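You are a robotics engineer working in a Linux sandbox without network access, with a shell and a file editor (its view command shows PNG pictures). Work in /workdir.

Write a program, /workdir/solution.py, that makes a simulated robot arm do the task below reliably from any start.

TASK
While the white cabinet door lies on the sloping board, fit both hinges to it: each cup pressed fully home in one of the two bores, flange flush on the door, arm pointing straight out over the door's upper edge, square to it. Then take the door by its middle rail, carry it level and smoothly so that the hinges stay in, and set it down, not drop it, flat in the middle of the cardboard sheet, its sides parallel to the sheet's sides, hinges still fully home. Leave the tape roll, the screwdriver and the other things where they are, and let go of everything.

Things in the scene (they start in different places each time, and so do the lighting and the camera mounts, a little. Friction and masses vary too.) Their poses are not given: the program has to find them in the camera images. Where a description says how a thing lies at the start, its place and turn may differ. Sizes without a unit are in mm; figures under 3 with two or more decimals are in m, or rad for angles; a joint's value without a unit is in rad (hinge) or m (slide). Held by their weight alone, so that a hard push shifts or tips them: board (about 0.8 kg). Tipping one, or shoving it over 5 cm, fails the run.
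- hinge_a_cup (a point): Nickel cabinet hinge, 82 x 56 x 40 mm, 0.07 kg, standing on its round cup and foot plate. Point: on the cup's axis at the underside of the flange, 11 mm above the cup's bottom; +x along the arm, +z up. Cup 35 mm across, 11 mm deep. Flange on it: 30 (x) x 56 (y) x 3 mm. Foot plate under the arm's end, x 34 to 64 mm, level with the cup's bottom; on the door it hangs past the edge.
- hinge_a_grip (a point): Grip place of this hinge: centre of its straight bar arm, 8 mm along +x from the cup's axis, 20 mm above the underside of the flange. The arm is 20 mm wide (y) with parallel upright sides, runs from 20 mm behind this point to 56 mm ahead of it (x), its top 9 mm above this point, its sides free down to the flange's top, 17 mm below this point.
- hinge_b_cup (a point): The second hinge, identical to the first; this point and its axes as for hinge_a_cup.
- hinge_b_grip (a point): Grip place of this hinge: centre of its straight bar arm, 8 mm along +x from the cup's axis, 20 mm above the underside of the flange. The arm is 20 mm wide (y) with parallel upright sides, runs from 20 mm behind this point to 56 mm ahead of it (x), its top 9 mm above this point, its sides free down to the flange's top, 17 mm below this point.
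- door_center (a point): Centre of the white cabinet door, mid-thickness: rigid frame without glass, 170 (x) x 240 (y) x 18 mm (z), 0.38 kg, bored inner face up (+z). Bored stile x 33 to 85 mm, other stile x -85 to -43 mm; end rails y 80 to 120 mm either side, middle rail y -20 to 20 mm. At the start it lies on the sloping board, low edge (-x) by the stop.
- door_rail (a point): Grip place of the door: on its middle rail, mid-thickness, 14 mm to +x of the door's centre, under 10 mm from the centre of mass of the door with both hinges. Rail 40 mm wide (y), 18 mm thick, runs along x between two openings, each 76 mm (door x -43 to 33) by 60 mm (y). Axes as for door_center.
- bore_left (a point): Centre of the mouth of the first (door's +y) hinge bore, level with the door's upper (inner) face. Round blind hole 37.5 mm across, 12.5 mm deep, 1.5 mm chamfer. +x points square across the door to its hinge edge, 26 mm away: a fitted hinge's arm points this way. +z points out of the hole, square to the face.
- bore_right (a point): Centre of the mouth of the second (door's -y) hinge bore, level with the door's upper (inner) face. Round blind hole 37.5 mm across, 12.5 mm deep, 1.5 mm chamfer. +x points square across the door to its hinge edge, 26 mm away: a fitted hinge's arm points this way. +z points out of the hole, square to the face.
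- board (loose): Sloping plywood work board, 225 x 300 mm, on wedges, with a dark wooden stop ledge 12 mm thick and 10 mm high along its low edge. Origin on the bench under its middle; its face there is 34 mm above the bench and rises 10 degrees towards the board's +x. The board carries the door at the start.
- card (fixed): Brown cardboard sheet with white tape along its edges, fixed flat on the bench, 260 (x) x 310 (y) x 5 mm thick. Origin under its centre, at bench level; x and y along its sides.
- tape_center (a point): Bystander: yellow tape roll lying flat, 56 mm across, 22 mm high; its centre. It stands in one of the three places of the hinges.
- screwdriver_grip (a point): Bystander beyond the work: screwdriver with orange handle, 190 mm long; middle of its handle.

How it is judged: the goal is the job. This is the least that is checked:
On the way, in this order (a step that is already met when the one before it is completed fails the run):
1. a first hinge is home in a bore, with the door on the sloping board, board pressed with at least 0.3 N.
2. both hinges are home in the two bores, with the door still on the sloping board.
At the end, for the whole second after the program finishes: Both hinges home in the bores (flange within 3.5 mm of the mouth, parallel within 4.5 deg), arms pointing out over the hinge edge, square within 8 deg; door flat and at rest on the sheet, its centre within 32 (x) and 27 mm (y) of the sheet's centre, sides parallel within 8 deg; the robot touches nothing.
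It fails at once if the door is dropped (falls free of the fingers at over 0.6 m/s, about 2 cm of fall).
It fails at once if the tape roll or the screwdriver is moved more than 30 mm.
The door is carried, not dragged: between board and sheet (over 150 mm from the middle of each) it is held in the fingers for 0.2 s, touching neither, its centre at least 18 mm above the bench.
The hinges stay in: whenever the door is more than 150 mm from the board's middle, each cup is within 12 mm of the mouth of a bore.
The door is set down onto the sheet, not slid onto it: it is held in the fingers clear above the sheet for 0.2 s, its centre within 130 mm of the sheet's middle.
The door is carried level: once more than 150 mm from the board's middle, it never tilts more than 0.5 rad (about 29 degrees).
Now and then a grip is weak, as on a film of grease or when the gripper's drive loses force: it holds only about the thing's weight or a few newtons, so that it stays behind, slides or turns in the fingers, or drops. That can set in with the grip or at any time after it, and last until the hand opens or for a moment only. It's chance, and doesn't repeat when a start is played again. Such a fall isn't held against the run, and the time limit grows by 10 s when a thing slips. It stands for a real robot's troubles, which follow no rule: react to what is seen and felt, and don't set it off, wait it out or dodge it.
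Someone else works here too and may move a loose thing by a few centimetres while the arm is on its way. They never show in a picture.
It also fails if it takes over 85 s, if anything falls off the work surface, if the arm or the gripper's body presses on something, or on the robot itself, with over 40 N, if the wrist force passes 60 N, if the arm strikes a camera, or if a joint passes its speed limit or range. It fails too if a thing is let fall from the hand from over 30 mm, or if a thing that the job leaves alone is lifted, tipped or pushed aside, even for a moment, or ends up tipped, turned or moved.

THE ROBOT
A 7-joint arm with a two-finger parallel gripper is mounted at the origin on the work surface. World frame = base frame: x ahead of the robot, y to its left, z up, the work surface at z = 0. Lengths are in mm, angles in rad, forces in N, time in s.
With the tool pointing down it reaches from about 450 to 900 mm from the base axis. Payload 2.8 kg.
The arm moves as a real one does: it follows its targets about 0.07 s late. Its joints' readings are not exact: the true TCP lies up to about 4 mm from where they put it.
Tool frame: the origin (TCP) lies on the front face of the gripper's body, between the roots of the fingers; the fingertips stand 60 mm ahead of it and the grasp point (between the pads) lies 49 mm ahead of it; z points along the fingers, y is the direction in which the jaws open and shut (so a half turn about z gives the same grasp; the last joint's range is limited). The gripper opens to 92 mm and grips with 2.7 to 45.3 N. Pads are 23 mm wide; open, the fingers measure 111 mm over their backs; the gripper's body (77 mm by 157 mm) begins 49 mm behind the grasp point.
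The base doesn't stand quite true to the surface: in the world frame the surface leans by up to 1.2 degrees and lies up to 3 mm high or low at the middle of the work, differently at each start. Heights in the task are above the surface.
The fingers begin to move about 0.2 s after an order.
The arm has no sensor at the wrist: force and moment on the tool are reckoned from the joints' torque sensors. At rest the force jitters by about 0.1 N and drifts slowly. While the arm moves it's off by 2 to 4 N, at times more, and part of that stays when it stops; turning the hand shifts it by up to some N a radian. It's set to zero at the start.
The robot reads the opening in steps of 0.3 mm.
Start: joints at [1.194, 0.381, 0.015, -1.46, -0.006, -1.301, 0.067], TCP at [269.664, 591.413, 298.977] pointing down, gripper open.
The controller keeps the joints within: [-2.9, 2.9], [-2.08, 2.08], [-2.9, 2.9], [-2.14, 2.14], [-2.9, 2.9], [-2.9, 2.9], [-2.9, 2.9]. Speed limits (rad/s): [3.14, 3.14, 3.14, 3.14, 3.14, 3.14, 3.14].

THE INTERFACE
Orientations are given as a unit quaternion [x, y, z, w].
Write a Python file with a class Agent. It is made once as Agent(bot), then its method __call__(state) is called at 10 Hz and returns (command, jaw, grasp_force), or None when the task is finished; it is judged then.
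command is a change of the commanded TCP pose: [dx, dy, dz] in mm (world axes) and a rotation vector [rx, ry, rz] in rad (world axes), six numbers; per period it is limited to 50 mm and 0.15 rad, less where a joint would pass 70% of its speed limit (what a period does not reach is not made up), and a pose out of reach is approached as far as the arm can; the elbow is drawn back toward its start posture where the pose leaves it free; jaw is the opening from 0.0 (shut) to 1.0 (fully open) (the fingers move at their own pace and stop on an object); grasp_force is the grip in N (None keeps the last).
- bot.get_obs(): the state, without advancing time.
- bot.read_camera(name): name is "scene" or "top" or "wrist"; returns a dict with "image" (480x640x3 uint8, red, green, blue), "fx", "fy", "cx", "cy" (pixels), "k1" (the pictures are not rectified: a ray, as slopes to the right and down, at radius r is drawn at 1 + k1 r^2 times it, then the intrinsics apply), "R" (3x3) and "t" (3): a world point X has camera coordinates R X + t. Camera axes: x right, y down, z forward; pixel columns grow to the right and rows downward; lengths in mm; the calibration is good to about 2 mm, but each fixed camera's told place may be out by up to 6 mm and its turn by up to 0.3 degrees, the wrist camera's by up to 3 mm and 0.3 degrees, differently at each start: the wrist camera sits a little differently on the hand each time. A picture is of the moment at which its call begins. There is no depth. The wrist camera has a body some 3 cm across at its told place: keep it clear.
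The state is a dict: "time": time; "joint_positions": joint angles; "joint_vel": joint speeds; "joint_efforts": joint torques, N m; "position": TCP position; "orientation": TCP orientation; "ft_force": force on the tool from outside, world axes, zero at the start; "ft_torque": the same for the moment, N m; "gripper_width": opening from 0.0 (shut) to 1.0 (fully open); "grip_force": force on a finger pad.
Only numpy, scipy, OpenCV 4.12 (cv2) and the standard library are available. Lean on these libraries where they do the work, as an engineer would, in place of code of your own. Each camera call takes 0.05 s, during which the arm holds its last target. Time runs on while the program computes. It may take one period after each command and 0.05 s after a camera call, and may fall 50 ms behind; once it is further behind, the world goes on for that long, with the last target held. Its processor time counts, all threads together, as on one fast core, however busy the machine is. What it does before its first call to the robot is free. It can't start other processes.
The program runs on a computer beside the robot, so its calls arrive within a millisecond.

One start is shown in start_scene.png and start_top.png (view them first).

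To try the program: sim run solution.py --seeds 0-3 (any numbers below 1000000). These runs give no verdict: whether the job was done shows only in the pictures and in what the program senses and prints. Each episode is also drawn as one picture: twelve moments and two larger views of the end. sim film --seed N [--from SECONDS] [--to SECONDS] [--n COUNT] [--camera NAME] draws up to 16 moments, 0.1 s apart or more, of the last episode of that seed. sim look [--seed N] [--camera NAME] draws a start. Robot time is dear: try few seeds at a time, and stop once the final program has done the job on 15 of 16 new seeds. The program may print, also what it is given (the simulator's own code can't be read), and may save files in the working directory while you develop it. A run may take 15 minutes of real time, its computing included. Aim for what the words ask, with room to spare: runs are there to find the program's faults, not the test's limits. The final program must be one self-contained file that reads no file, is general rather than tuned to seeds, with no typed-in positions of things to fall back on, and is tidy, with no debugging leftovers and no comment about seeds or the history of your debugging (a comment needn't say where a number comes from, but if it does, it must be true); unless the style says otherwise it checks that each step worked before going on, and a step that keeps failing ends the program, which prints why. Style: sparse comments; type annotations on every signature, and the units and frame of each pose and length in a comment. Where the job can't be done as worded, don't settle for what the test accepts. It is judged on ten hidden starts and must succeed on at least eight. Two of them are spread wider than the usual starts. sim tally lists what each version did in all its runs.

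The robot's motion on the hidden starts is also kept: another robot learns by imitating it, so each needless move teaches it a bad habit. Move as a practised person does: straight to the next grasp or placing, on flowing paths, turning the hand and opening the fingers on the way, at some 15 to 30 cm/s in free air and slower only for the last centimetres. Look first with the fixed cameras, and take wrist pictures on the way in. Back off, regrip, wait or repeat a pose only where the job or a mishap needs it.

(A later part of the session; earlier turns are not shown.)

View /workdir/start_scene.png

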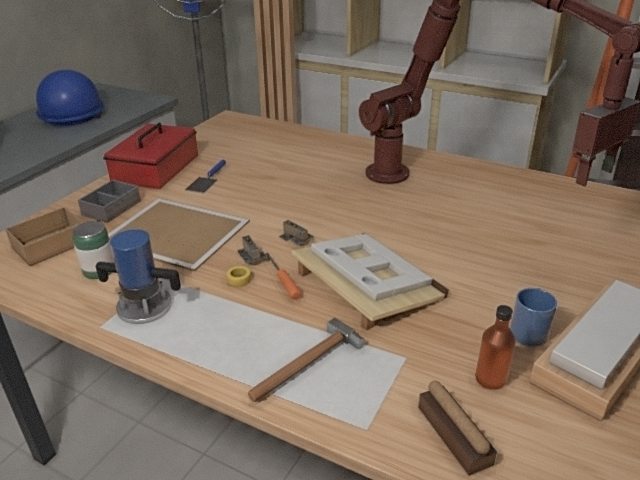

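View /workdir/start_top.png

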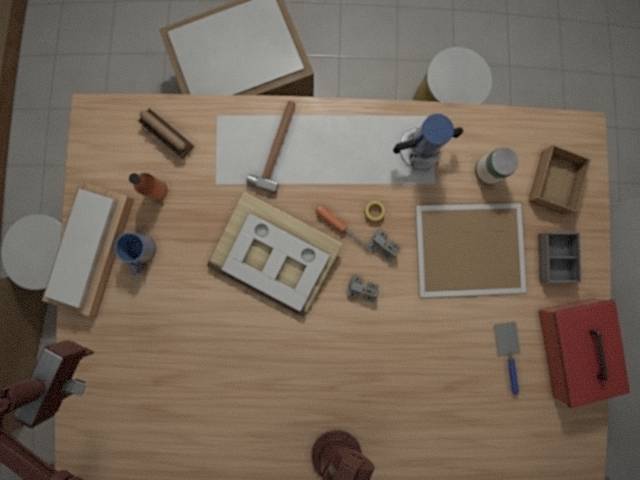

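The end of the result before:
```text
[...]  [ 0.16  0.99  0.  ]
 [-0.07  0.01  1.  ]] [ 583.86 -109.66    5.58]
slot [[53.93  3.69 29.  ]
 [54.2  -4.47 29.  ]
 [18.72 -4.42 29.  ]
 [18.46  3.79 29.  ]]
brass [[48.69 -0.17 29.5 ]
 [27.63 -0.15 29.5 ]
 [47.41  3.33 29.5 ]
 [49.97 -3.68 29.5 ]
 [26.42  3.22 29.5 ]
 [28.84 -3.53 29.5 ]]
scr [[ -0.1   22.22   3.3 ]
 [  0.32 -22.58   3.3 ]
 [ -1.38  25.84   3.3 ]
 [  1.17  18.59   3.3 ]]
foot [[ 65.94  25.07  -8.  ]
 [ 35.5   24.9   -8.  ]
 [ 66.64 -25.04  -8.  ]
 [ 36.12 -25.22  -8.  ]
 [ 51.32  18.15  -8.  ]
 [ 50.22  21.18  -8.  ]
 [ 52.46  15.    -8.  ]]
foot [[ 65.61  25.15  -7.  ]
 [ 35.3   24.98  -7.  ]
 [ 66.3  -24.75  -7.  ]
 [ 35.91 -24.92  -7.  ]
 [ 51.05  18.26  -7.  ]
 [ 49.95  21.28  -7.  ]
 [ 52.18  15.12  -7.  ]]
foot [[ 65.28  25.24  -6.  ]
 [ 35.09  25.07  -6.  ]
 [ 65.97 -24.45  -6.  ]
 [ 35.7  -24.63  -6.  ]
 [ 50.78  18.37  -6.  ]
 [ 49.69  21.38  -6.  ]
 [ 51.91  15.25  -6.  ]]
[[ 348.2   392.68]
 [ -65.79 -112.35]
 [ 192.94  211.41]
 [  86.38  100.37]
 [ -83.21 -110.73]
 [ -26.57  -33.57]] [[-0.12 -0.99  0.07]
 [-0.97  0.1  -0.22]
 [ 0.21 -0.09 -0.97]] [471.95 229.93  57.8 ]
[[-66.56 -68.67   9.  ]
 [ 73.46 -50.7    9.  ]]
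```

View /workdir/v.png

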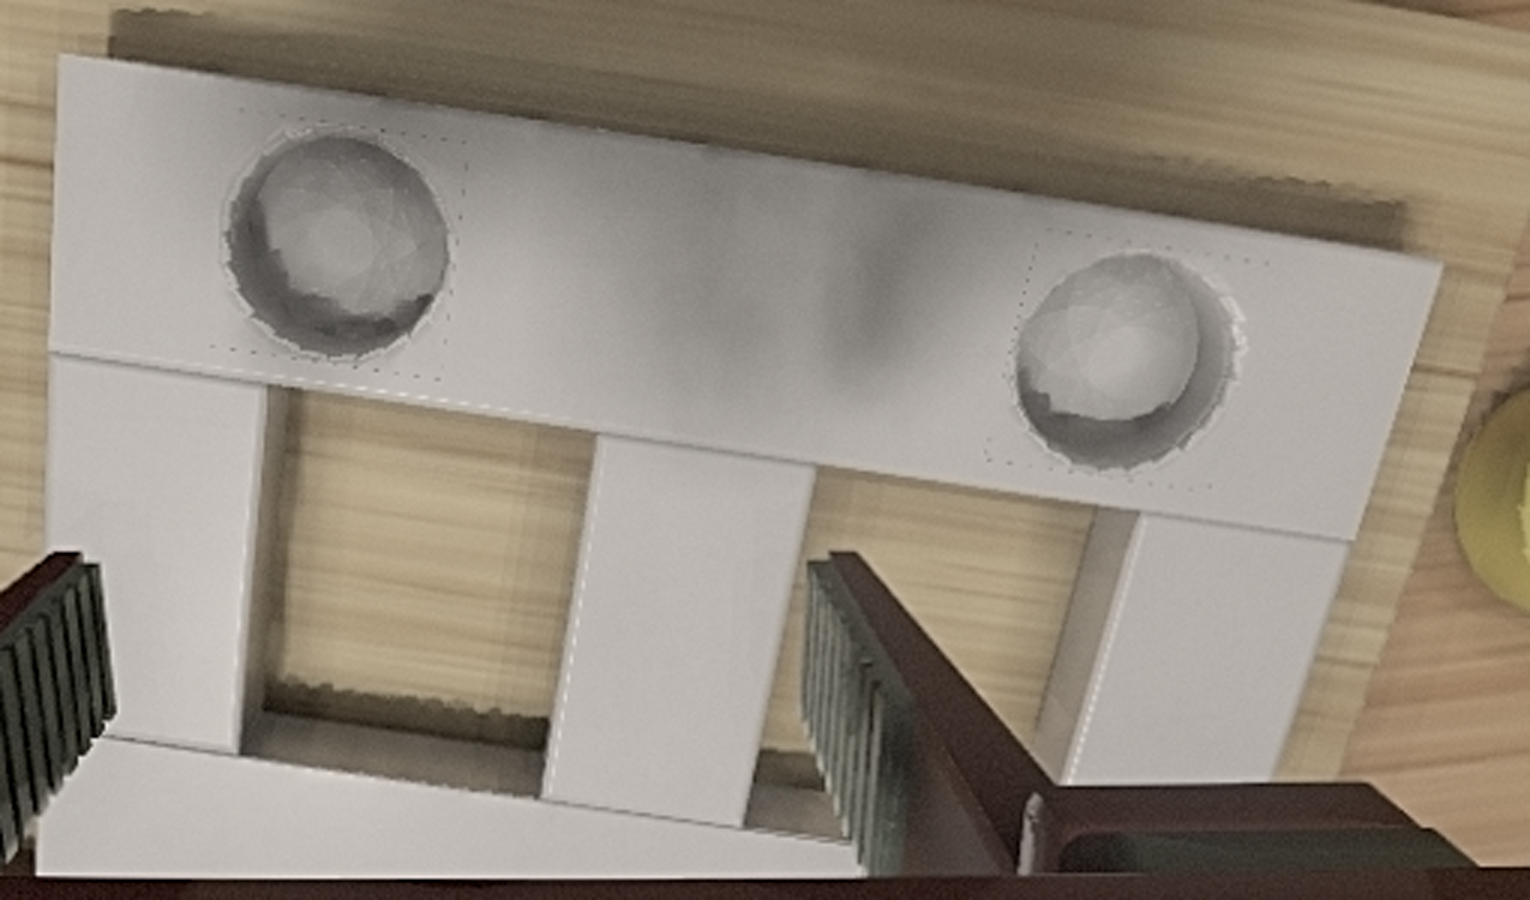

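```bash
cd /workdir; cat > a.py <<'E'
import pickle,numpy as np,cv2
from scipy.spatial.transform import Rotation as Rot
np.set_printoptions(precision=2,suppress=True,linewidth=190)
D=[pickle.load(open(f'd/s{k}.pkl','rb')) for k in range(16)]
c=D[0]['wrist'];st=D[0]['st'];Rt=Rot.from_quat(st['orientation']).as_matrix()
R=c['R']@Rt;t=c['R']@st['position']+c['t'];K=np.array([[c['fx'],0,c['cx']],[0,c['fy'],c['cy']],[0,0,1]]);Dd=np.array([c['k1'],0,0,0])
print([(round(d['wrist']['cx'],1),round(d['wrist']['cy'],1)) for d in D])
out=[]
for im in (np.median([d['wrist']['image'] for d in D],0).astype(np.uint8),D[14]['wrist']['image']):
  im=cv2.resize(im[260:420,:,::-1],None,fx=3,fy=3,interpolation=cv2.INTER_CUBIC)
  for s in(1,-1):
    X=np.array([[11.5,46*s,60],[-11.5,46*s,60],[-11.5,46*s,38],[11.5,46*s,38],[11.5,55.5*s,60],[11.5,55.5*s,0],[38.5,78*s,0],[38.5,0,0]])
    for u in cv2.projectPoints(X,cv2.Rodrigues(R)[0],t,K,Dd)[0][:,0]: cv2.circle(im,(int(u[0]*3+1),int((u[1]-260)*3+1)),3,(0,255,0),-1)
  out.append(im)
cv2.imwrite('v.png',np.vstack(out))
E
python3 a.py
```

View /workdir/v.png

```text
[(316.4, 237.3), (316.4, 237.3), (316.4, 237.3), (316.4, 237.3), (316.4, 237.3), (316.4, 237.3), (316.4, 237.3), (316.4, 237.3), (316.4, 237.3), (316.4, 237.3), (316.4, 237.3), (316.4, 237.3), (316.4, 237.3), (316.4, 237.3), (316.4, 237.3), (316.4, 237.3)]
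```

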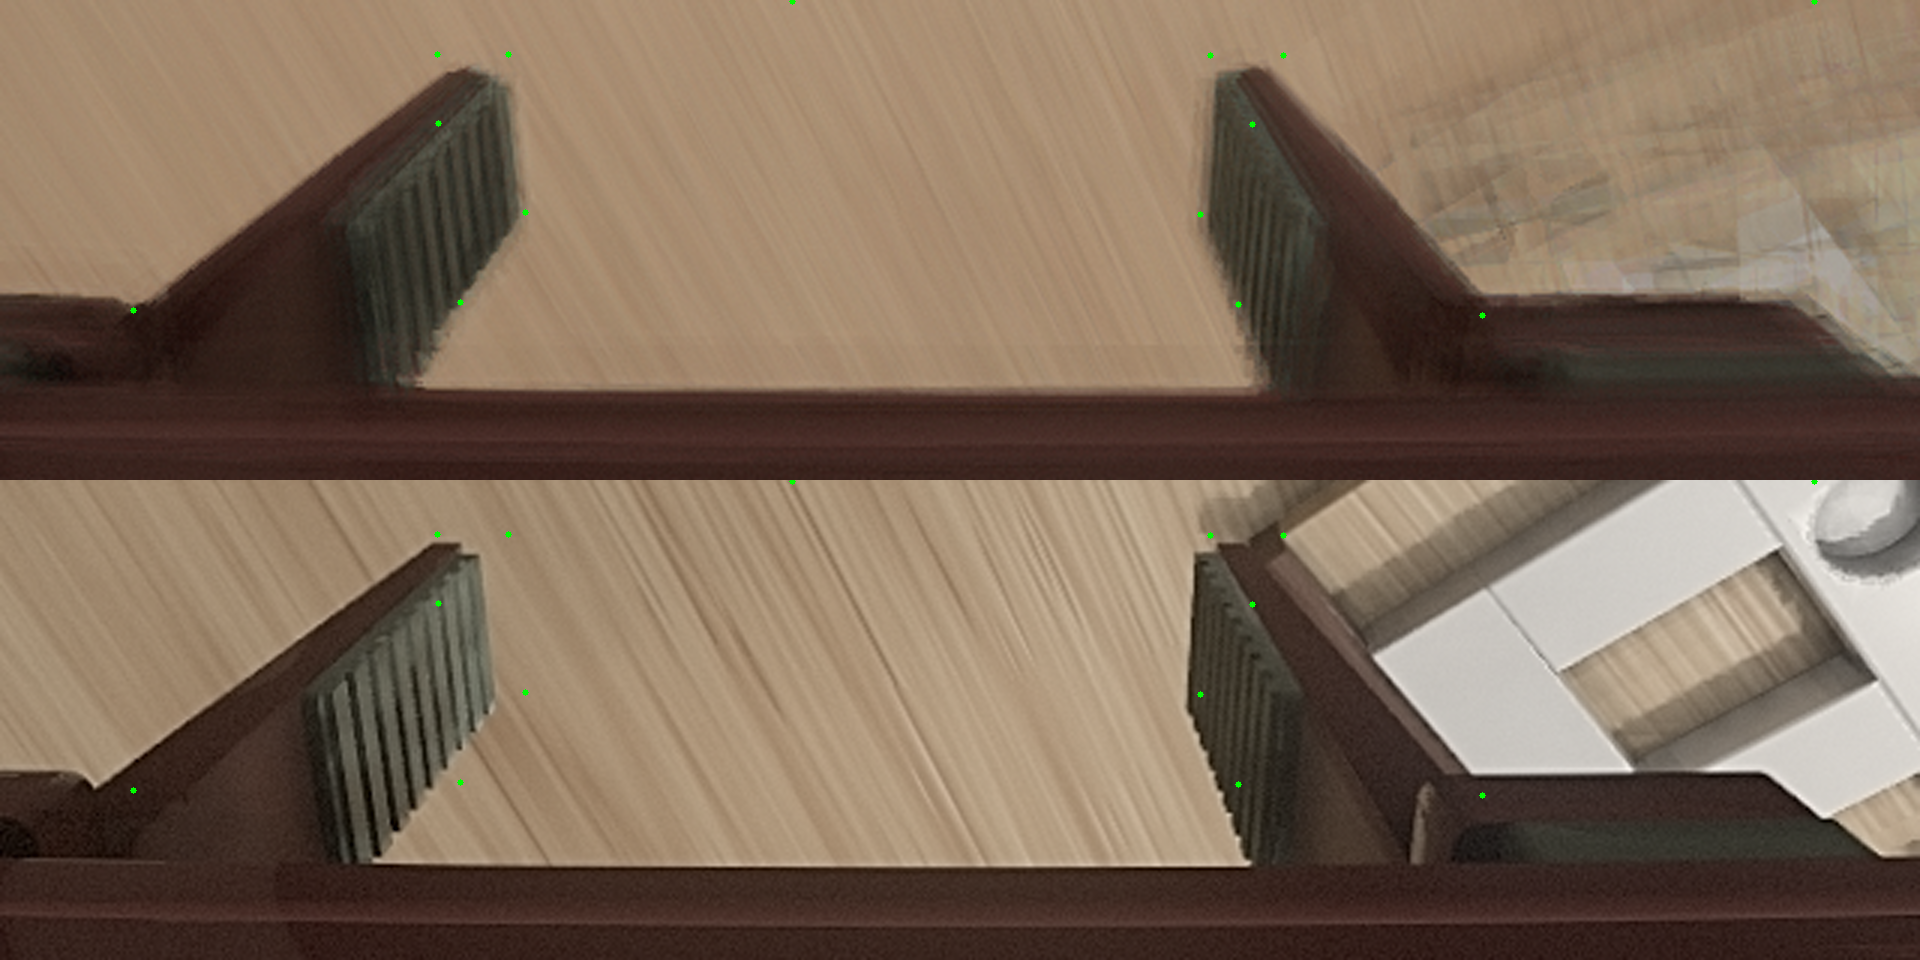

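```bash
cd /workdir; cat > vis.py <<'E'
"""Fit two hinges to a cabinet door, then carry the door to the cardboard sheet.

Lengths are in mm, angles in rad, forces in N, times in s. A pose is a 4x4 matrix, body to
world unless its comment names another frame. The body frames are those of the task:
hinge at the cup point, door at its centre, card under its centre, tool at the TCP.
"""
from collections.abc import Callable, Generator, Sequence
from dataclasses import dataclass
from functools import cached_property
from typing import Any

import cv2
import numpy as np
from scipy.spatial.transform import Rotation

Array = np.ndarray
cv2.setNumThreads(1)

SLOPE = np.radians(10.0)
JAW_SPAN = 92.0  # mm, full opening
BORE_X, BORE_Y, FACE_Z = 59.0, 70.0, 9.0  # mm, door frame
BAR = np.array([[-12.0, -10.0, 3.0], [64.0, 10.0, 29.0]])  # mm, hinge frame: corners of the arm


# ---------------------------------------------------------------- geometry

def pose(xyz: Sequence[float] = (0, 0, 0), rotvec: Sequence[float] = (0, 0, 0)) -> Array:
    out = np.eye(4)
    out[:3, :3] = cv2.Rodrigues(np.array(rotvec, float))[0]
    out[:3, 3] = xyz
    return out


def inv(frame: Array) -> Array:
    return np.linalg.inv(frame)


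def apply(frame: Array, points: Array) -> Array:
    return points @ frame[:3, :3].T + frame[:3, 3]


def twist(frame: Array) -> Array:
    """Shift (mm) and rotation vector (rad) of a pose."""
    return np.r_[frame[:3, 3], Rotation.from_matrix(frame[:3, :3]).as_rotvec()]


def heading(frame: Array) -> float:
    return float(np.arctan2(frame[1, 0], frame[0, 0]))


def tilt(frame: Array) -> float:
    return float(np.arccos(np.clip(frame[2, 2], -1, 1)))


def box(low: Sequence[float], high: Sequence[float]) -> Array:
    """Corners of a box, mm, in the frame of its arguments."""
    return np.array(np.meshgrid(*zip(low, high)), float).reshape(3, -1).T


def spread(shift: Sequence[float], turn_deg: Sequence[float]) -> Array:
    """Pose covariance, body frame, from standard deviations in mm and degrees."""
    return np.diag(np.r_[shift, np.radians(turn_deg)] ** 2)


# ---------------------------------------------------------------- pictures

class View:
    """One picture with its calibration and a mask of what hides the scene."""

    def __init__(self, shot: dict[str, Any], camera: Array | None = None) -> None:
        self.image = shot["image"]
        self.focal = np.array([shot["fx"], shot["fy"]])
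        self.centre = np.array([shot["cx"], shot["cy"]])
        self.k1 = shot["k1"]
        told = np.eye(4)
        told[:3, :3], told[:3, 3] = shot["R"], shot["t"]
        self.camera = inv(told) if camera is None else camera  # camera to world, mm
        self.from_world = inv(self.camera)
        self.hidden = np.zeros(self.image.shape[:2], np.uint8)

    @cached_property
    def log_rgb(self) -> Array:
        table = np.log(np.arange(256, dtype=np.float32) + 20)
        return cv2.GaussianBlur(cv2.LUT(self.image, table), (3, 3), 0.7)

    def project(self, frame: Array, points: Array) -> Array:
        """Pixels of points given in mm in the frame."""
        p = apply(self.from_world @ frame, points)
        ray = np.clip(p[..., :2] / np.maximum(p[..., 2:], 1.0), -1.3, 1.3)
        return ray * (1 + self.k1 * (ray ** 2).sum(-1, keepdims=True)) * self.focal + self.centre

    def hide(self, frame: Array, hulls: Sequence[Array]) -> None:
        """Mask convex bodies whose corners are given in mm in the frame."""
        for corners in hulls:
            outline = cv2.convexHull(np.rint(self.project(frame, corners)).astype(np.int32))
            cv2.fillConvexPoly(self.hidden, outline, 1)

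    def sample(self, pixels: Array) -> tuple[Array, Array]:
        """Log colour at a 2-D array of pixels, and whether each is in plain sight."""
        grid = pixels.astype(np.float32)
        hidden = cv2.remap(self.hidden, grid, None, cv2.INTER_NEAREST, borderValue=1)
        colour = cv2.remap(self.log_rgb, grid, None, cv2.INTER_LINEAR, borderMode=cv2.BORDER_REPLICATE)
        return colour, hidden == 0


def hand_hulls(opening: float) -> list[Array]:
    """The gripper as the wrist camera sees it, mm, tool frame, for an opening in mm."""
    hulls = [box((-40, -50, -48), (40, 75, -44))]
    for side in (1, -1):
        y = side * opening / 2
        hulls.append(np.r_[box((-12.5, y - side, 60), (12, y + side * 9, 61.5)),
                           box((-13, y - side, 0), (14, y + side * 12, 1))])
        hulls.append(box((-14, y, -8), (15, y + side * 42, 3)))
    return hulls


# ---------------------------------------------------------------- edge models

# Colour mixes whose value falls on crossing an edge outwards; ANY takes every contrast.
WHITE, DARK, RED, GREY, ANY = (0, 0, 1), (-.33, -.34, -.33), (1, 0, 0), (-1.5, 0, 1.5), (0, 0, 0)


def line(a: Sequence[float], b: Sequence[float], out: Sequence[float], mix: Sequence[float],
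         step: float, weight: float = 1.0) -> Array:
    """Edge samples (point, tangent, outward direction, mix, weight), mm, body frame."""
    start, run = np.array(a, float), np.subtract(b, a)
    length = np.linalg.norm(run)
    count = max(2, round(length / step))
    return np.array([[*(start + run * (i + 1) / (count + 1)), *(run / length), *out, *mix, weight]
                     for i in range(count)])


def rect(x0: float, x1: float, y0: float, y1: float, z: float, mix: Sequence[float], step: float,
         weight: float = 1.0, out: float = 1.0) -> Array:
    """Edge samples round a rectangle, mm, body frame; out is -1 for a hole."""
    return np.vstack([line((x0, y0, z), (x0, y1, z), (-out, 0, 0), mix, step, weight),
                      line((x1, y0, z), (x1, y1, z), (out, 0, 0), mix, step, weight),
                      line((x0, y0, z), (x1, y0, z), (0, -out, 0), mix, step, weight),
                      line((x0, y1, z), (x1, y1, z), (0, out, 0), mix, step, weight)])


def disc(x: float, y: float, z: float, radius: float, mix: Sequence[float]) -> Array:
    """Edge samples round a disc, mm, body frame."""
    angles = np.linspace(0, 2 * np.pi, 14, endpoint=False)
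    return np.array([[x + radius * c, y + radius * s, z, -s, c, 0, c, s, 0, *mix, 1.0]
                     for c, s in zip(np.cos(angles), np.sin(angles))])


@dataclass
class Layer:
    """A flat pattern for the coarse search. Lengths in mm, body frame."""
    z: float
    cue: str  # "grey" or "light"
    weight: float
    inside: list[tuple[float, float, float, float]]  # x0, x1, y0, y1 where the cue is high
    outside: list[tuple[float, float, float, float]]  # where it is low
    holes: bool = False  # whether outside is drawn over inside


@dataclass
class Model:
    edges: Array
    layers: Sequence[Layer] = ()
    radius: float = 0.0  # mm, holds the layers
    solid: Array | None = None  # mm, body frame: corners of a box that hides edges below it


def around(x: float, y: float, half: float) -> tuple[float, float, float, float]:
    return x - half, x + half, y - half, y + half


DOOR = Model(
    np.vstack([rect(-84.8, 84.8, -119.8, 119.8, 8.7, WHITE, 5),
               rect(-43.2, 33.2, 19.8, 80.2, 8.7, WHITE, 5, 0.7, -1),
               rect(-43.2, 33.2, -80.2, -19.8, 8.7, WHITE, 5, 0.7, -1)]),
    [Layer(9, "grey", 0.5, [(-85, 85, -120, 120)], [(-100, 100, -135, 135)]),
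     Layer(9, "grey", 0.4, [(-85, 85, -120, 120)], [(-43, 33, 20, 80), (-43, 33, -80, -20)], True)],
    170)
HINGE = Model(
    np.vstack([rect(18.5, 54, -4, 4, 29.2, DARK, 2),
               disc(48.7, 0, 29.8, 3.6, RED), disc(27.6, 0, 29.8, 3.6, RED),
               rect(-11.8, 63.8, -9.8, 9.8, 28.8, ANY, 3, 0.5),
               rect(-15, 15, -28, 28, 2.8, ANY, 3, 0.5), rect(34, 64, -25, 25, -7, ANY, 3, 0.5),
               *[disc(0, side * 22.4, 3.3, 3.7, DARK) for side in (1, -1)],
               *[disc(49, side * 18.2, -6.7, 3.3, DARK) for side in (1, -1)]]),
    [Layer(6, "grey", 0.7, [(-15, 15, -28, 28), (34, 64, -25, 25), (-12, 64, -10, 10)], [(-24, 73, -37, 37)]),
     Layer(29, "light", 1.0, [(-10, 62, -9, 9)], [(18.5, 24, -4, 4), (31, 45, -4, 4)], True),
     Layer(3, "light", 0.6, [(-14, 14, 13, 27), (-14, 14, -27, -13)], [around(0, 22, 3), around(0, -22, 3)], True),
     Layer(-7, "light", 0.3, [(35, 63, 12, 24), (35, 63, -24, -12)], [around(49, 18, 3), around(49, -18, 3)], True)],
    82, BAR)
CARD = Model(
    np.vstack([rect(-130, 130, -155, 155, 5, GREY, 8), rect(-116, 116, -141, 141, 5, GREY, 8, 1, -1)]),
    [Layer(5, "grey", 0.5, [(-130, 130, -155, 155)], [(-116, 116, -141, 141)], True),
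     Layer(5, "grey", 0.5, [(-130, 130, -155, 155), ], [(-142, 142, -167, 167)])],
    222)
FINGERS = Model(np.vstack([
    edge for s in (1, -1) for edge in (
        line((9, s * 46, 60), (-11.5, s * 46, 60), (0, -s, 0), DARK, 1),
        line((-11.5, s * 46, 58), (-11.5, s * 46, 30), (0, -s, 0), DARK, 2),
        line((10, s * 53, 58), (12.5, s * 55, 8), (0, s, 0), DARK, 2),
        line((13.3, s * 58, 0), (13.3, s * 68, 0), (1, 0, 0), DARK, 1))]))


# ---------------------------------------------------------------- pose estimation

@dataclass
class Estimate:
    pose: Array  # body to world, mm
    cov: Array  # body frame, mm and rad
    support: float = 0.0  # share of the edges in sight that were found in place
    count: int = 0  # edge samples in sight


def in_sight(view: View, model: Model, frame: Array) -> Array:
    """The model's edge samples that neither the mask nor the body itself hides."""
    edges = model.edges
    if model.solid is not None:
        eye = (inv(frame) @ view.camera)[:3, 3]
        start = edges[:, :3]
        cuts = (model.solid[:, None] + [[[-1, -1, -30]], [[1, 1, -1]]] - start) / (eye - start + 1e-9)
        edges = edges[np.maximum(cuts.min(0).max(1), 0) > cuts.max(0).min(1)]
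    return edges[view.sample(view.project(frame, edges[:, :3])[None])[1][0]]


def edge_offsets(view: View, edges: Array, frame: Array, reach: int) -> tuple[Array, Array, Array]:
    """Per sample: pixels to the picture's edge along the normal, its contrast, and the normal."""
    points = edges[:, :3]
    at = view.project(frame, points)
    normal = (view.project(frame, points + 0.1 * edges[:, 3:6]) - at) @ [[0, 1], [-1, 0]]
    normal /= np.linalg.norm(normal, axis=1, keepdims=True) + 1e-9
    normal *= np.sign(((view.project(frame, points + 0.1 * edges[:, 6:9]) - at) * normal).sum(1))[:, None]
    steps = np.arange(-reach - 2, reach + 3)
    colour, seen = view.sample(at[:, None] + steps[:, None] * normal[:, None])
    fall = colour[:, :-2] - colour[:, 2:]
    mix = edges[:, 9:12]
    contrast = np.where(mix.any(1)[:, None], (fall * mix[:, None]).sum(2), np.abs(fall).mean(2))
    mid = contrast[:, 1:-1]
    peak = (mid >= contrast[:, :-2]) & (mid > contrast[:, 2:]) & seen[:, :-4] & seen[:, 4:]
    merit = np.minimum(mid, 0.3) * peak * np.exp(-0.5 * (steps[2:-2] / (reach + 0.5)) ** 2)
    rows, best = np.arange(len(edges)), merit.argmax(1)
    a, b, c = (contrast[rows, best + k] for k in range(3))
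    offset = best - reach + np.clip(0.5 * (c - a) / np.maximum(2 * b - a - c, 1e-6), -0.5, 0.5)
    return offset, b * (merit[rows, best] > 0), normal


def refine(view: View, model: Model, prior: Estimate, reaches: Sequence[int],
           start: Array | None = None) -> Estimate:
    """Robust fit of the model's edges to the picture; reaches are search widths in pixels."""
    frame = prior.pose if start is None else start
    prior_info = np.linalg.inv(prior.cov)
    for reach in reaches:
        edges = in_sight(view, model, frame)
        if len(edges) < 20:
            return Estimate(prior.pose, prior.cov)
        offset, contrast, normal = edge_offsets(view, edges, frame, reach)
        to_camera = view.from_world @ frame
        p = apply(to_camera, edges[:, :3])
        scaled = normal * view.focal / p[:, 2:]
        slope = np.c_[scaled, -(scaled * p[:, :2]).sum(1) / p[:, 2]] @ to_camera[:3, :3]
        jacobian = np.c_[slope, np.cross(edges[:, :3], slope)]
        trust = edges[:, 12] * np.clip((contrast - 0.02) / 0.08, 0, 1)
        pull = prior_info @ twist(inv(frame) @ prior.pose)
        step = np.zeros(6)
        for width in (1.0, 0.6, 0.35, 0.25):
            weight = trust / (1 + ((offset - jacobian @ step) / (width * reach)) ** 2) ** 2
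            info = jacobian.T @ (jacobian * weight[:, None]) + prior_info
            step = np.linalg.solve(info, jacobian.T @ (weight * offset) + pull)
        frame = frame @ pose(step[:3], step[3:])
    found = (np.abs(offset - jacobian @ step) < 0.9) & (contrast > 0.04)
    return Estimate(frame, np.linalg.inv(info), float(np.average(found, weights=edges[:, 12])), len(edges))


def pattern(layer: Layer, radius: float, cell: float) -> Array:
    """Zero-sum template of a layer; rows along y, cell in mm."""
    half, fine = int(radius / cell), 4
    axis = (np.arange((2 * half + 1) * fine) - ((2 * half + 1) * fine - 1) / 2) * cell / fine
    masks = []
    for rects in (layer.inside, layer.outside):
        masks.append(np.any([np.outer((axis > y0) & (axis < y1), (axis > x0) & (axis < x1))
                             for x0, x1, y0, y1 in rects], 0))
    high, low = (masks[0] & ~masks[1], masks[1]) if layer.holes else (masks[0], masks[1] & ~masks[0])
    full = (high / high.sum() - low / low.sum()).astype(np.float32) * layer.weight * fine ** 2
    return cv2.resize(full, (2 * half + 1,) * 2, interpolation=cv2.INTER_AREA)


def search(view: View, model: Model, plane: Array, span: tuple[float, float], yaws: Array,
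           cell: float, count: int = 1) -> list[tuple[float, Array]]:
    """Best scores and poses of the model within span (mm) of the plane's origin, in its xy."""
    half = int(model.radius / cell)
    nx, ny = (int(s / cell) for s in span)
    gx, gy = np.meshgrid(np.arange(-nx - half, nx + half + 1) * cell, np.arange(-ny - half, ny + half + 1) * cell)
    maps = []
    for layer in model.layers:
        colour, seen = view.sample(view.project(plane, np.dstack([gx, gy, np.full_like(gx, layer.z)])))
        if layer.cue == "grey":
            cue = np.clip((0.36 - colour[..., 0] + colour[..., 2]) / 0.28, 0, 1)
            cue[~seen] = 0.3
        else:
            light, seen = colour.mean(2), seen.astype(np.float32)
            local = cv2.GaussianBlur(light * seen, (0, 0), 6 / cell) / (cv2.GaussianBlur(seen, (0, 0), 6 / cell) + 1e-3)
            cue = np.clip((light - local) / 0.3, -1, 0.5) * seen
        maps.append(cue)
    image = cv2.merge(maps)
    template = cv2.merge([pattern(layer, model.radius, cell) for layer in model.layers])
    scores = np.array([cv2.matchTemplate(image, cv2.warpAffine(
        template, cv2.getRotationMatrix2D((half, half), -np.degrees(yaw), 1), template.shape[:2]), cv2.TM_CCORR)
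        for yaw in yaws])
    found = []
    for _ in range(count):
        k, row, col = np.unravel_index(scores.argmax(), scores.shape)
        found.append((float(scores[k, row, col]), plane @ pose(((col - nx) * cell, (row - ny) * cell, 0), (0, 0, yaws[k]))))
        near = int(12 / cell) + 1
        scores[np.cos(yaws - yaws[k]) > 0.8, max(row - near, 0):row + near, max(col - near, 0):col + near] = -9
    return found
E
cat > dv.py <<'E'
import pickle,glob,time,numpy as np,cv2
from vis import *
np.set_printoptions(precision=2,suppress=True,linewidth=190)
def tool(st):
    T=np.eye(4);T[:3,:3]=Rotation.from_quat(st['orientation']).as_matrix();T[:3,3]=st['position'];return T
def draw(view,items,z=2):
    im=cv2.resize(view.image[...,::-1],None,fx=z,fy=z,interpolation=cv2.INTER_CUBIC)
    cs,_=cv2.findContours(cv2.resize(view.hidden,None,fx=z,fy=z,interpolation=0),0,1);cv2.drawContours(im,cs,-1,(255,255,0))
    for m,T in items:
        e=in_sight(view,m,T)
        for u in view.project(T,e[:,:3]): cv2.circle(im,tuple(np.rint((u+.5)*z-.5).astype(int)),1,(0,255,0),-1)
    return im
E
cat > a.py <<'E'
from dv import *
res=[];ims=[]
for k in range(16):
    d=pickle.load(open(f'd/s{k}.pkl','rb'));v=View(d['wrist']);T=tool(d['st'])
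    e=refine(v,FINGERS,Estimate(T,spread((2,2,2),(.02,.02,.02))),(12,8,4,2,2))
    o,c,n=edge_offsets(v,FINGERS.edges,e.pose,3);res.append(o)
    print(twist(inv(T)@e.pose),round(e.support,2));
    if k<4: v.hide(e.pose,hand_hulls(92));ims.append(draw(v,[],3)[800:1260]);v.hidden[:]=0;ims[-1]=np.maximum(ims[-1],draw(v,[(FINGERS,e.pose)],3)[800:1260])
print(np.median(res,0))
cv2.imwrite('v.png',np.vstack(ims[:3]))
log,pics=pickle.load(open('d/p2.pkl','rb'))
e=Estimate(pose((530,230,45))@pose(rotvec=(0,0,-.25))@pose(rotvec=(0,-SLOPE,0)),spread((30,30,4),(1,1,10)))
ims=[]
for i in list(range(2,24)):
    v=View(pics[i]);v.hide(tool(pics[i]['st']),hand_hulls(92*pics[i]['st']['gripper_width']));t=time.process_time()
    if i==2:
        s=search(v,DOOR,e.pose,(70,70),np.radians(np.arange(-30,31,4)),4);e.pose=s[0][1];print(s[0][0],time.process_time()-t)
    e=refine(v,DOOR,Estimate(e.pose,spread((5,5,5),(2,2,2))),(8,4,2,2))
    print(i,twist(e.pose)[:3],np.degrees([tilt(e.pose),heading(e.pose)]),round(e.support,2),e.count,np.sqrt(np.diag(e.cov))[:3],round(time.process_time()-t,3))
    if i in(4,5,6,14):
        g=np.dstack(np.meshgrid(np.arange(-125,125,.25),np.arange(30,90,.25),indexing='xy'))[...,::-1]
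        ims.append(cv2.remap(v.image[...,::-1].copy(),v.project(e.pose,np.dstack([g,np.full(g.shape[:2],9.)])).astype(np.float32),None,cv2.INTER_CUBIC))
        for y in(-70,70): cv2.circle(ims[-1],(int((y+125)*4),29*4),81,(0,255,0))
cv2.imwrite('v2.png',np.vstack(ims))
E
python3 a.py
```

View /workdir/v.png

View /workdir/v2.png

```text
[-1.71  1.19 -0.83 -0.    0.    0.  ] 0.7
[ 0.11  0.39 -0.55 -0.   -0.    0.  ] 0.5
[-2.18  0.45  0.85 -0.    0.    0.  ] 0.55
[-1.27 -1.76 -0.02 -0.   -0.    0.  ] 0.63
[ 0.57  0.36  2.51 -0.   -0.    0.  ] 0.6
[-0.67 -0.96 -2.47 -0.    0.    0.  ] 0.77
[-0.25  1.15 -1.61 -0.    0.    0.  ] 0.64
[ 2.16  0.86 -3.92 -0.    0.    0.  ] 0.51
[-0.27 -0.62  0.31 -0.    0.    0.  ] 0.54
[ 0.05  1.47 -0.4   0.   -0.   -0.  ] 0.57
[ 1.05 -0.24 -3.8  -0.    0.    0.  ] 0.74
[-2.35  1.12  1.49 -0.   -0.    0.  ] 0.54
[-1.82 -1.62  1.59 -0.   -0.    0.  ] 0.66
[-0.03  1.58 -0.94 -0.    0.    0.  ] 0.54
[ 0.66 -2.77 -3.55  0.    0.   -0.  ] 0.75
[-1.2   0.77 -0.75 -0.   -0.    0.  ] 0.61
[-0.23 -0.32 -0.38 -0.51 -0.42 -0.42 -0.35 -0.22 -0.48 -0.34 -0.51 -0.67 -0.38 -0.58 -0.53 -0.52 -0.63 -0.62 -0.69 -0.65  0.3  -0.08  0.29 -0.04  0.25  0.37  0.02  0.57 -0.47  0.4  -0.37
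  0.03  0.14 -0.33  0.49  0.4   0.28  0.26  0.29  0.15  0.08  0.1   0.02 -0.04 -0.13 -0.18 -0.11 -0.32 -0.31 -0.45 -0.55 -0.61 -0.69 -0.71 -0.79 -0.91 -0.98 -1.09 -1.25  0.83  0.52  0.1
  0.03  0.03 -0.07 -0.03  0.04  0.07  0.15 -2.5  -2.24 -2.66 -2.57 -2.98 -2.91 -2.47 -2.15 -2.21 -2.19 -2.56 -2.77 -2.45 -2.39 -2.61 -2.48 -2.41 -2.04 -2.35 -2.52 -0.14 -0.7   0.09 -0.11
 -0.04  0.02 -0.64 -0.05 -1.12  0.02 -0.51 -0.32 -0.22 -0.96  1.05  1.    0.92  0.81  0.69  0.48  0.35  0.22  0.13  0.02 -0.1  -0.17 -0.33 -0.31 -0.51 -0.72 -0.91 -1.07 -1.25 -1.37 -1.55
 -1.79 -2.04 -2.28 -2.42  0.07  0.11  0.13  0.12  0.24  0.24  0.09  0.    0.01 -2.5 ]
0.41059064865112305 0.038611946999999924
2 [474.72 228.15  40.05] [ 10.07 -13.94] 0.93 256 [0.1  0.12 0.28] 0.045
3 [474.67 228.65  40.03] [  9.74 -14.03] 0.99 247 [0.09 0.13 0.24] 0.007
4 [474.67 228.67  40.01] [  9.67 -14.01] 1.0 247 [0.09 0.13 0.24] 0.007
5 [475.15 228.53  39.81] [ 10.25 -13.99] 0.82 167 [0.1  0.13 0.29] 0.008
6 [474.53 228.36  39.64] [ 10.13 -14.09] 0.92 128 [0.11 0.18 0.3 ] 0.006
7 [474.54 228.41  39.7 ] [ 10.11 -14.08] 0.94 128 [0.11 0.18 0.31] 0.007
8 [474.53 228.39  39.66] [ 10.12 -14.08] 0.95 126 [0.11 0.19 0.32] 0.006
9 [474.56 228.47  39.67] [ 10.1  -14.09] 0.93 128 [0.11 0.2  0.31] 0.006
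10 [474.62 228.73  39.84] [ 10.07 -14.06] 0.93 129 [0.11 0.16 0.3 ] 0.006
11 [474.61 228.89  39.98] [  9.97 -14.07] 0.93 125 [0.19 0.15 0.34] 0.006
12 [474.68 229.15  40.32] [  9.91 -14.01] 0.91 121 [0.32 0.14 0.43] 0.006
13 [474.63 229.2   40.57] [  9.57 -13.94] 0.96 102 [0.4  0.15 0.51] 0.006
14 [474.63 229.16  40.89] [  9.5 -13.9] 0.93 101 [0.46 0.19 0.58] 0.006
15 [474.43 228.9   41.77] [  9.12 -13.87] 0.96 101 [0.48 0.29 0.59] 0.006
16 [474.38 229.09  41.9 ] [  8.64 -13.9 ] 0.95 102 [0.36 0.38 0.61] 0.006
17 [474.57 229.11  42.1 ] [  8.81 -13.95] 0.95 86 [0.33 0.5  0.69] 0.005
18 [474.6  228.88  41.44] [  8.76 -13.92] 0.98 75 [0.32 0.67 0.77] 0.005
19 [474.67 228.76  41.48] [  8.81 -13.91] 1.0 65 [0.35 0.86 1.02] 0.005
20 [474.82 228.79  41.96] [  8.92 -13.97] 1.0 60 [0.44 1.28 1.78] 0.005
21 [474.92 228.92  41.91] [  8.97 -13.99] 0.95 54 [0.45 1.38 2.02] 0.005
22 [475.   228.82  42.17] [  9.03 -14.01] 0.96 51 [0.46 1.41 2.05] 0.005
23 [475.   228.82  42.17] [  9.03 -14.01] 0.0 0 [5. 5. 5.] 0.002
```

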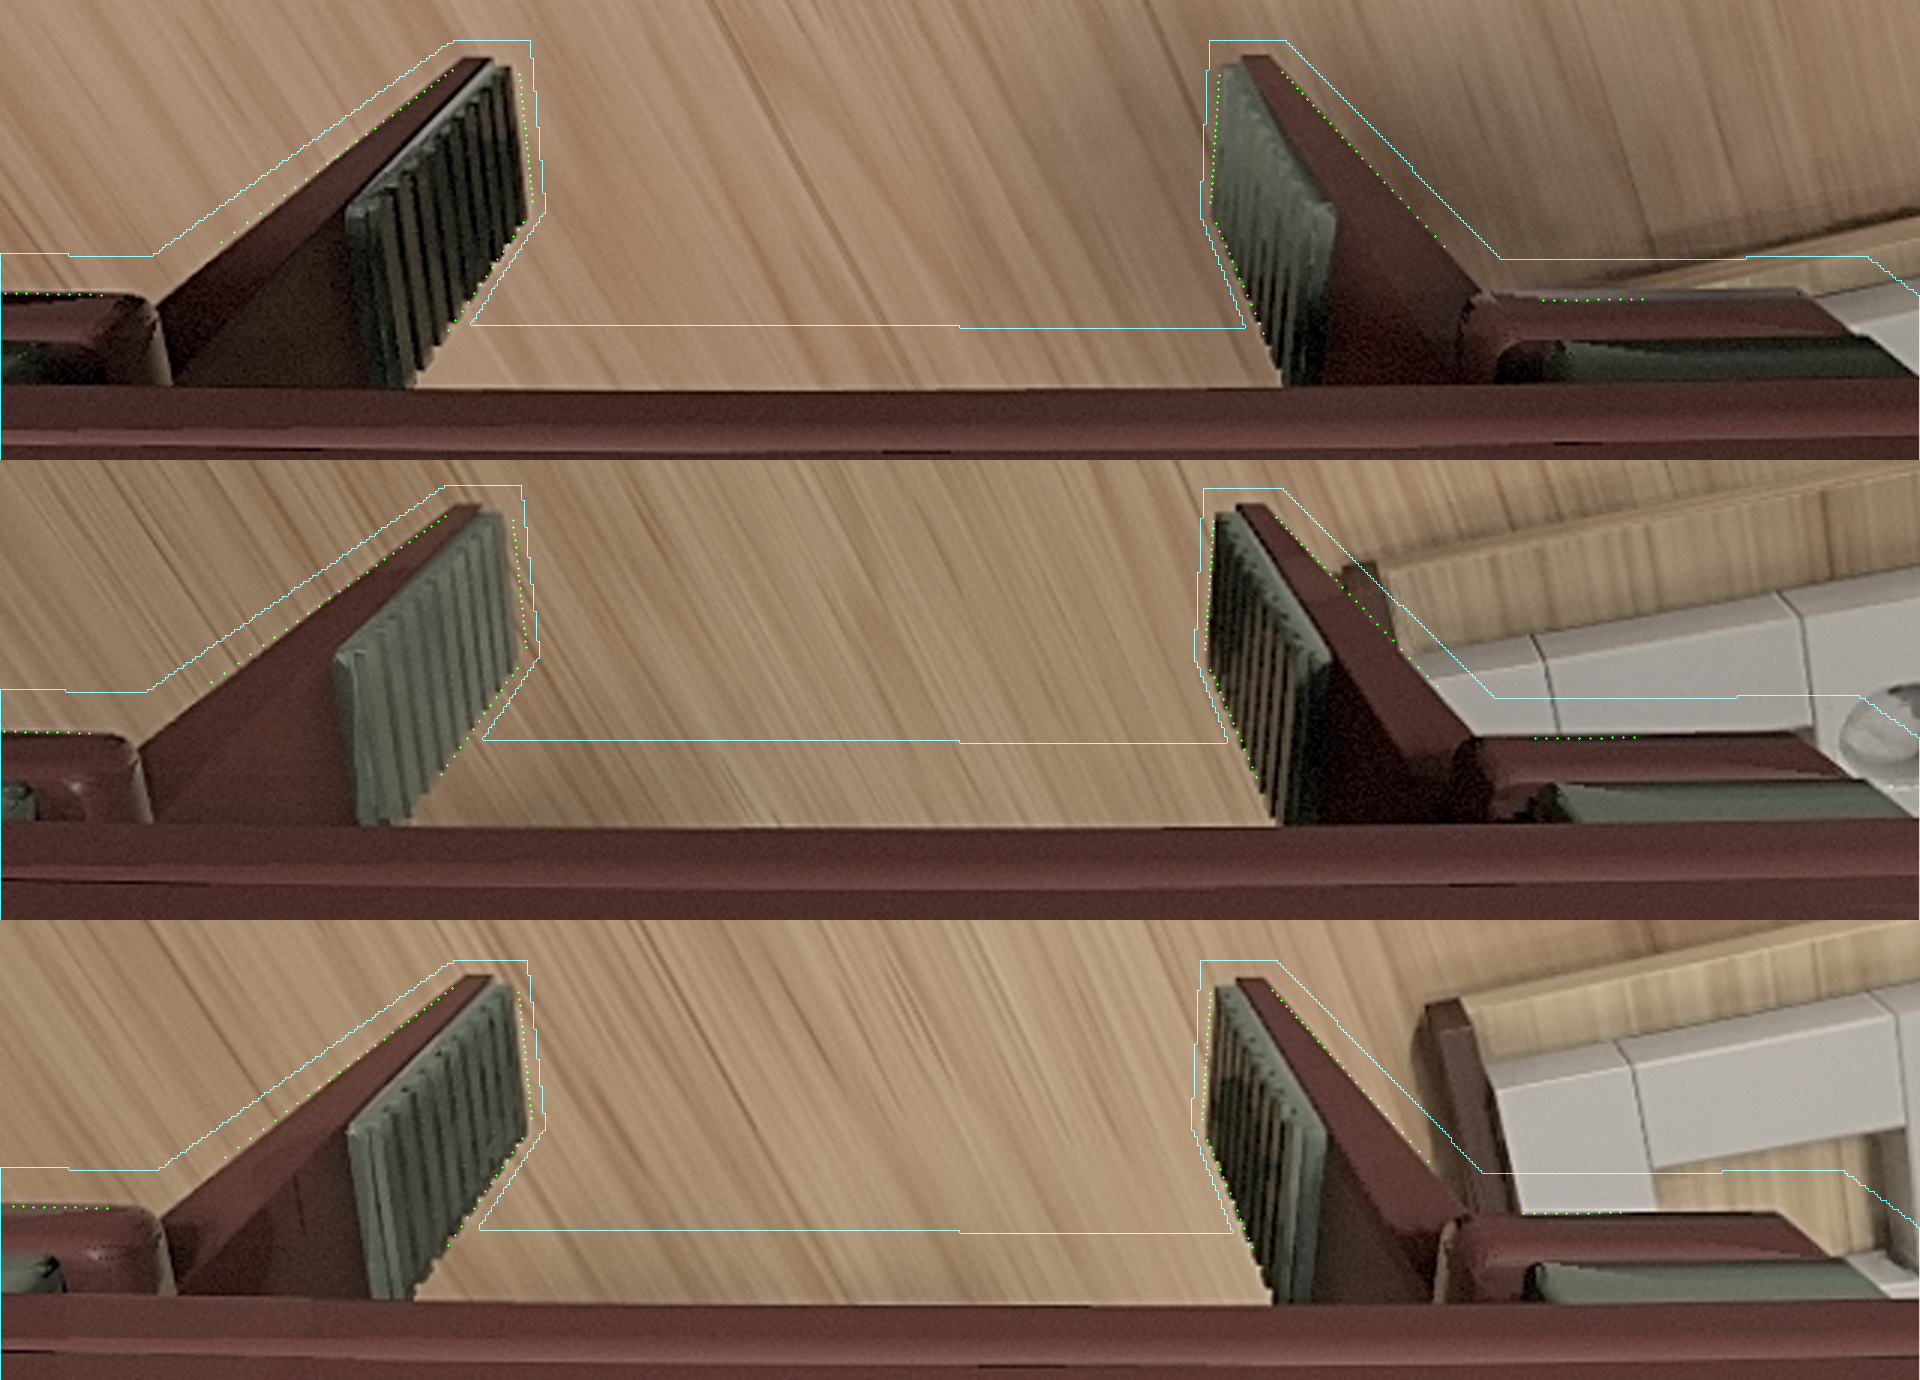

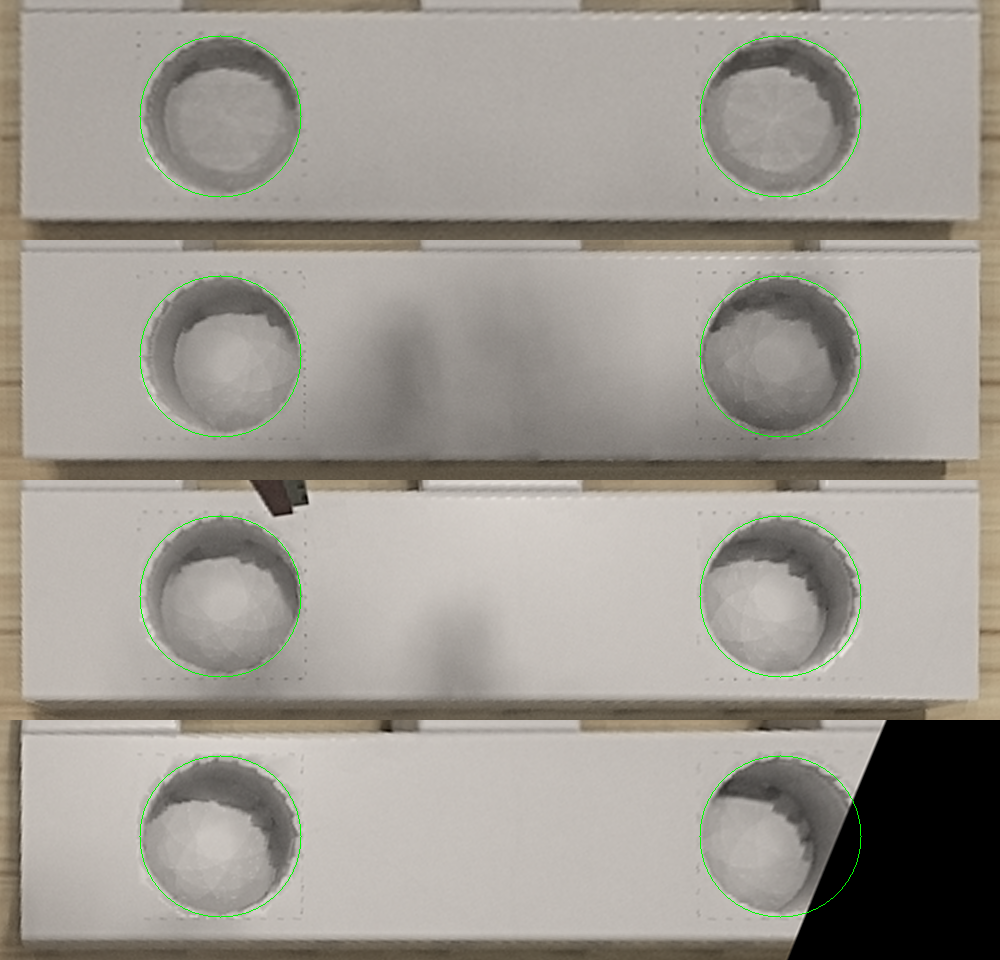

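```bash
cd /workdir; cat > a.py <<'E'
from dv import *
def mk(p):
    return Model(np.vstack([e for s in(1,-1) for e in(
        line((9, s * p[0], 60), (-10, s * p[0], 60), (0, -s, 0), DARK, 1),
        line((p[1], s * 46, 58), (p[1], s * 46, 30), (0, -s, 0), DARK, 2),
        line((10, s * p[2], 58), (p[3], s * 54, 8), (0, s, 0), DARK, 2),
        line((p[4], s * 58, 0), (p[4], s * 68, 0), (1, 0, 0), DARK, 1))]))
D=[pickle.load(open(f'd/s{k}.pkl','rb')) for k in range(16)];V=[(View(d['wrist']),tool(d['st'])) for d in D]
p=np.array([46.4,-11.5,53,12,13.3])
for it in range(12):
    m=mk(p);res=[];off=[];sup=[];Ts=[]
    for v,T in V:
        e=refine(v,m,Estimate(T,spread((2,2,2),(.02,.02,.02))),(12,8,4,2,2));off.append(twist(inv(T)@e.pose)[:3]);sup.append(e.support);Ts.append(e.pose)
    mo=np.mean(off,0)
    A=[];b=[]
    for (v,T),E in zip(V,Ts):
        o,c,n=edge_offsets(v,m.edges,E,3);E2=E@pose(-mo*.5);u=v.project(E2,m.edges[:,:3]);o=o+((v.project(E,m.edges[:,:3])-u)*n).sum(1)
        J=np.array([((v.project(E2,mk(p+.01*np.eye(5)[i]).edges[:,:3])-u)*n).sum(1)/.01 for i in range(5)]).T
        k=(abs(o)<2.5)&(c>.05);A.append(J[k]);b.append(o[k])
    p+=np.linalg.lstsq(np.vstack(A),np.concatenate(b))[0]
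print(p,mo,np.std(off,0),np.array(sup));print(np.array(off).T)
rows=[]
for (v,T),E in zip(V,Ts):
    col=v.log_rgb[370:415,280:320].mean((1,2));rows.append(370.5+np.argmin(np.diff(col)))
for z in(-50,-46,-40,-35,-30,-20):
    x=65.87-(z+83.82)*.729
    r=np.array([v.project(E,np.array([[x,8,z]]))[0,1] for (v,T),E in zip(V,Ts)])-rows;print(z,x,r.mean(),r.std())
E
python3 a.py; ls pics | wc -l
```

```text
[ 46.88 -11.69  53.11  12.22  12.84] [-0.13 -0.02  0.1 ] [1.26 1.26 1.6 ] [0.69 0.72 0.96 0.54 0.63 0.86 0.7  0.67 0.73 0.75 0.78 0.89 0.55 0.96 0.62 0.74]
[[-1.28  0.35 -1.84 -1.    0.99 -0.39  0.03  2.92  0.04  0.39  1.34 -2.01 -1.53  0.26  0.59 -0.99]
 [ 1.18  0.13  0.42 -1.92  0.24 -1.06  0.99  0.93 -0.72  1.38 -0.32  0.91 -1.74  1.55 -2.84  0.57]
 [-0.83  0.21  1.23  0.39  2.62  0.03 -0.9  -4.56  1.2  -0.25 -0.88  1.79  2.07 -0.65 -0.18  0.39]]
-50 41.21522000000001 0.4427836814204724 6.6729469687695895
-46 38.299220000000005 0.39823234510230066 6.087827686319862
-40 33.92522000000001 0.3476889394533309 5.514891162973429
-35 30.280220000000007 0.31563117631320026 5.222634185513647
-30 26.63522000000001 0.28985282292894965 5.039578308457433
-20 19.345220000000012 0.25096251424351834 4.869475462968406
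62
```

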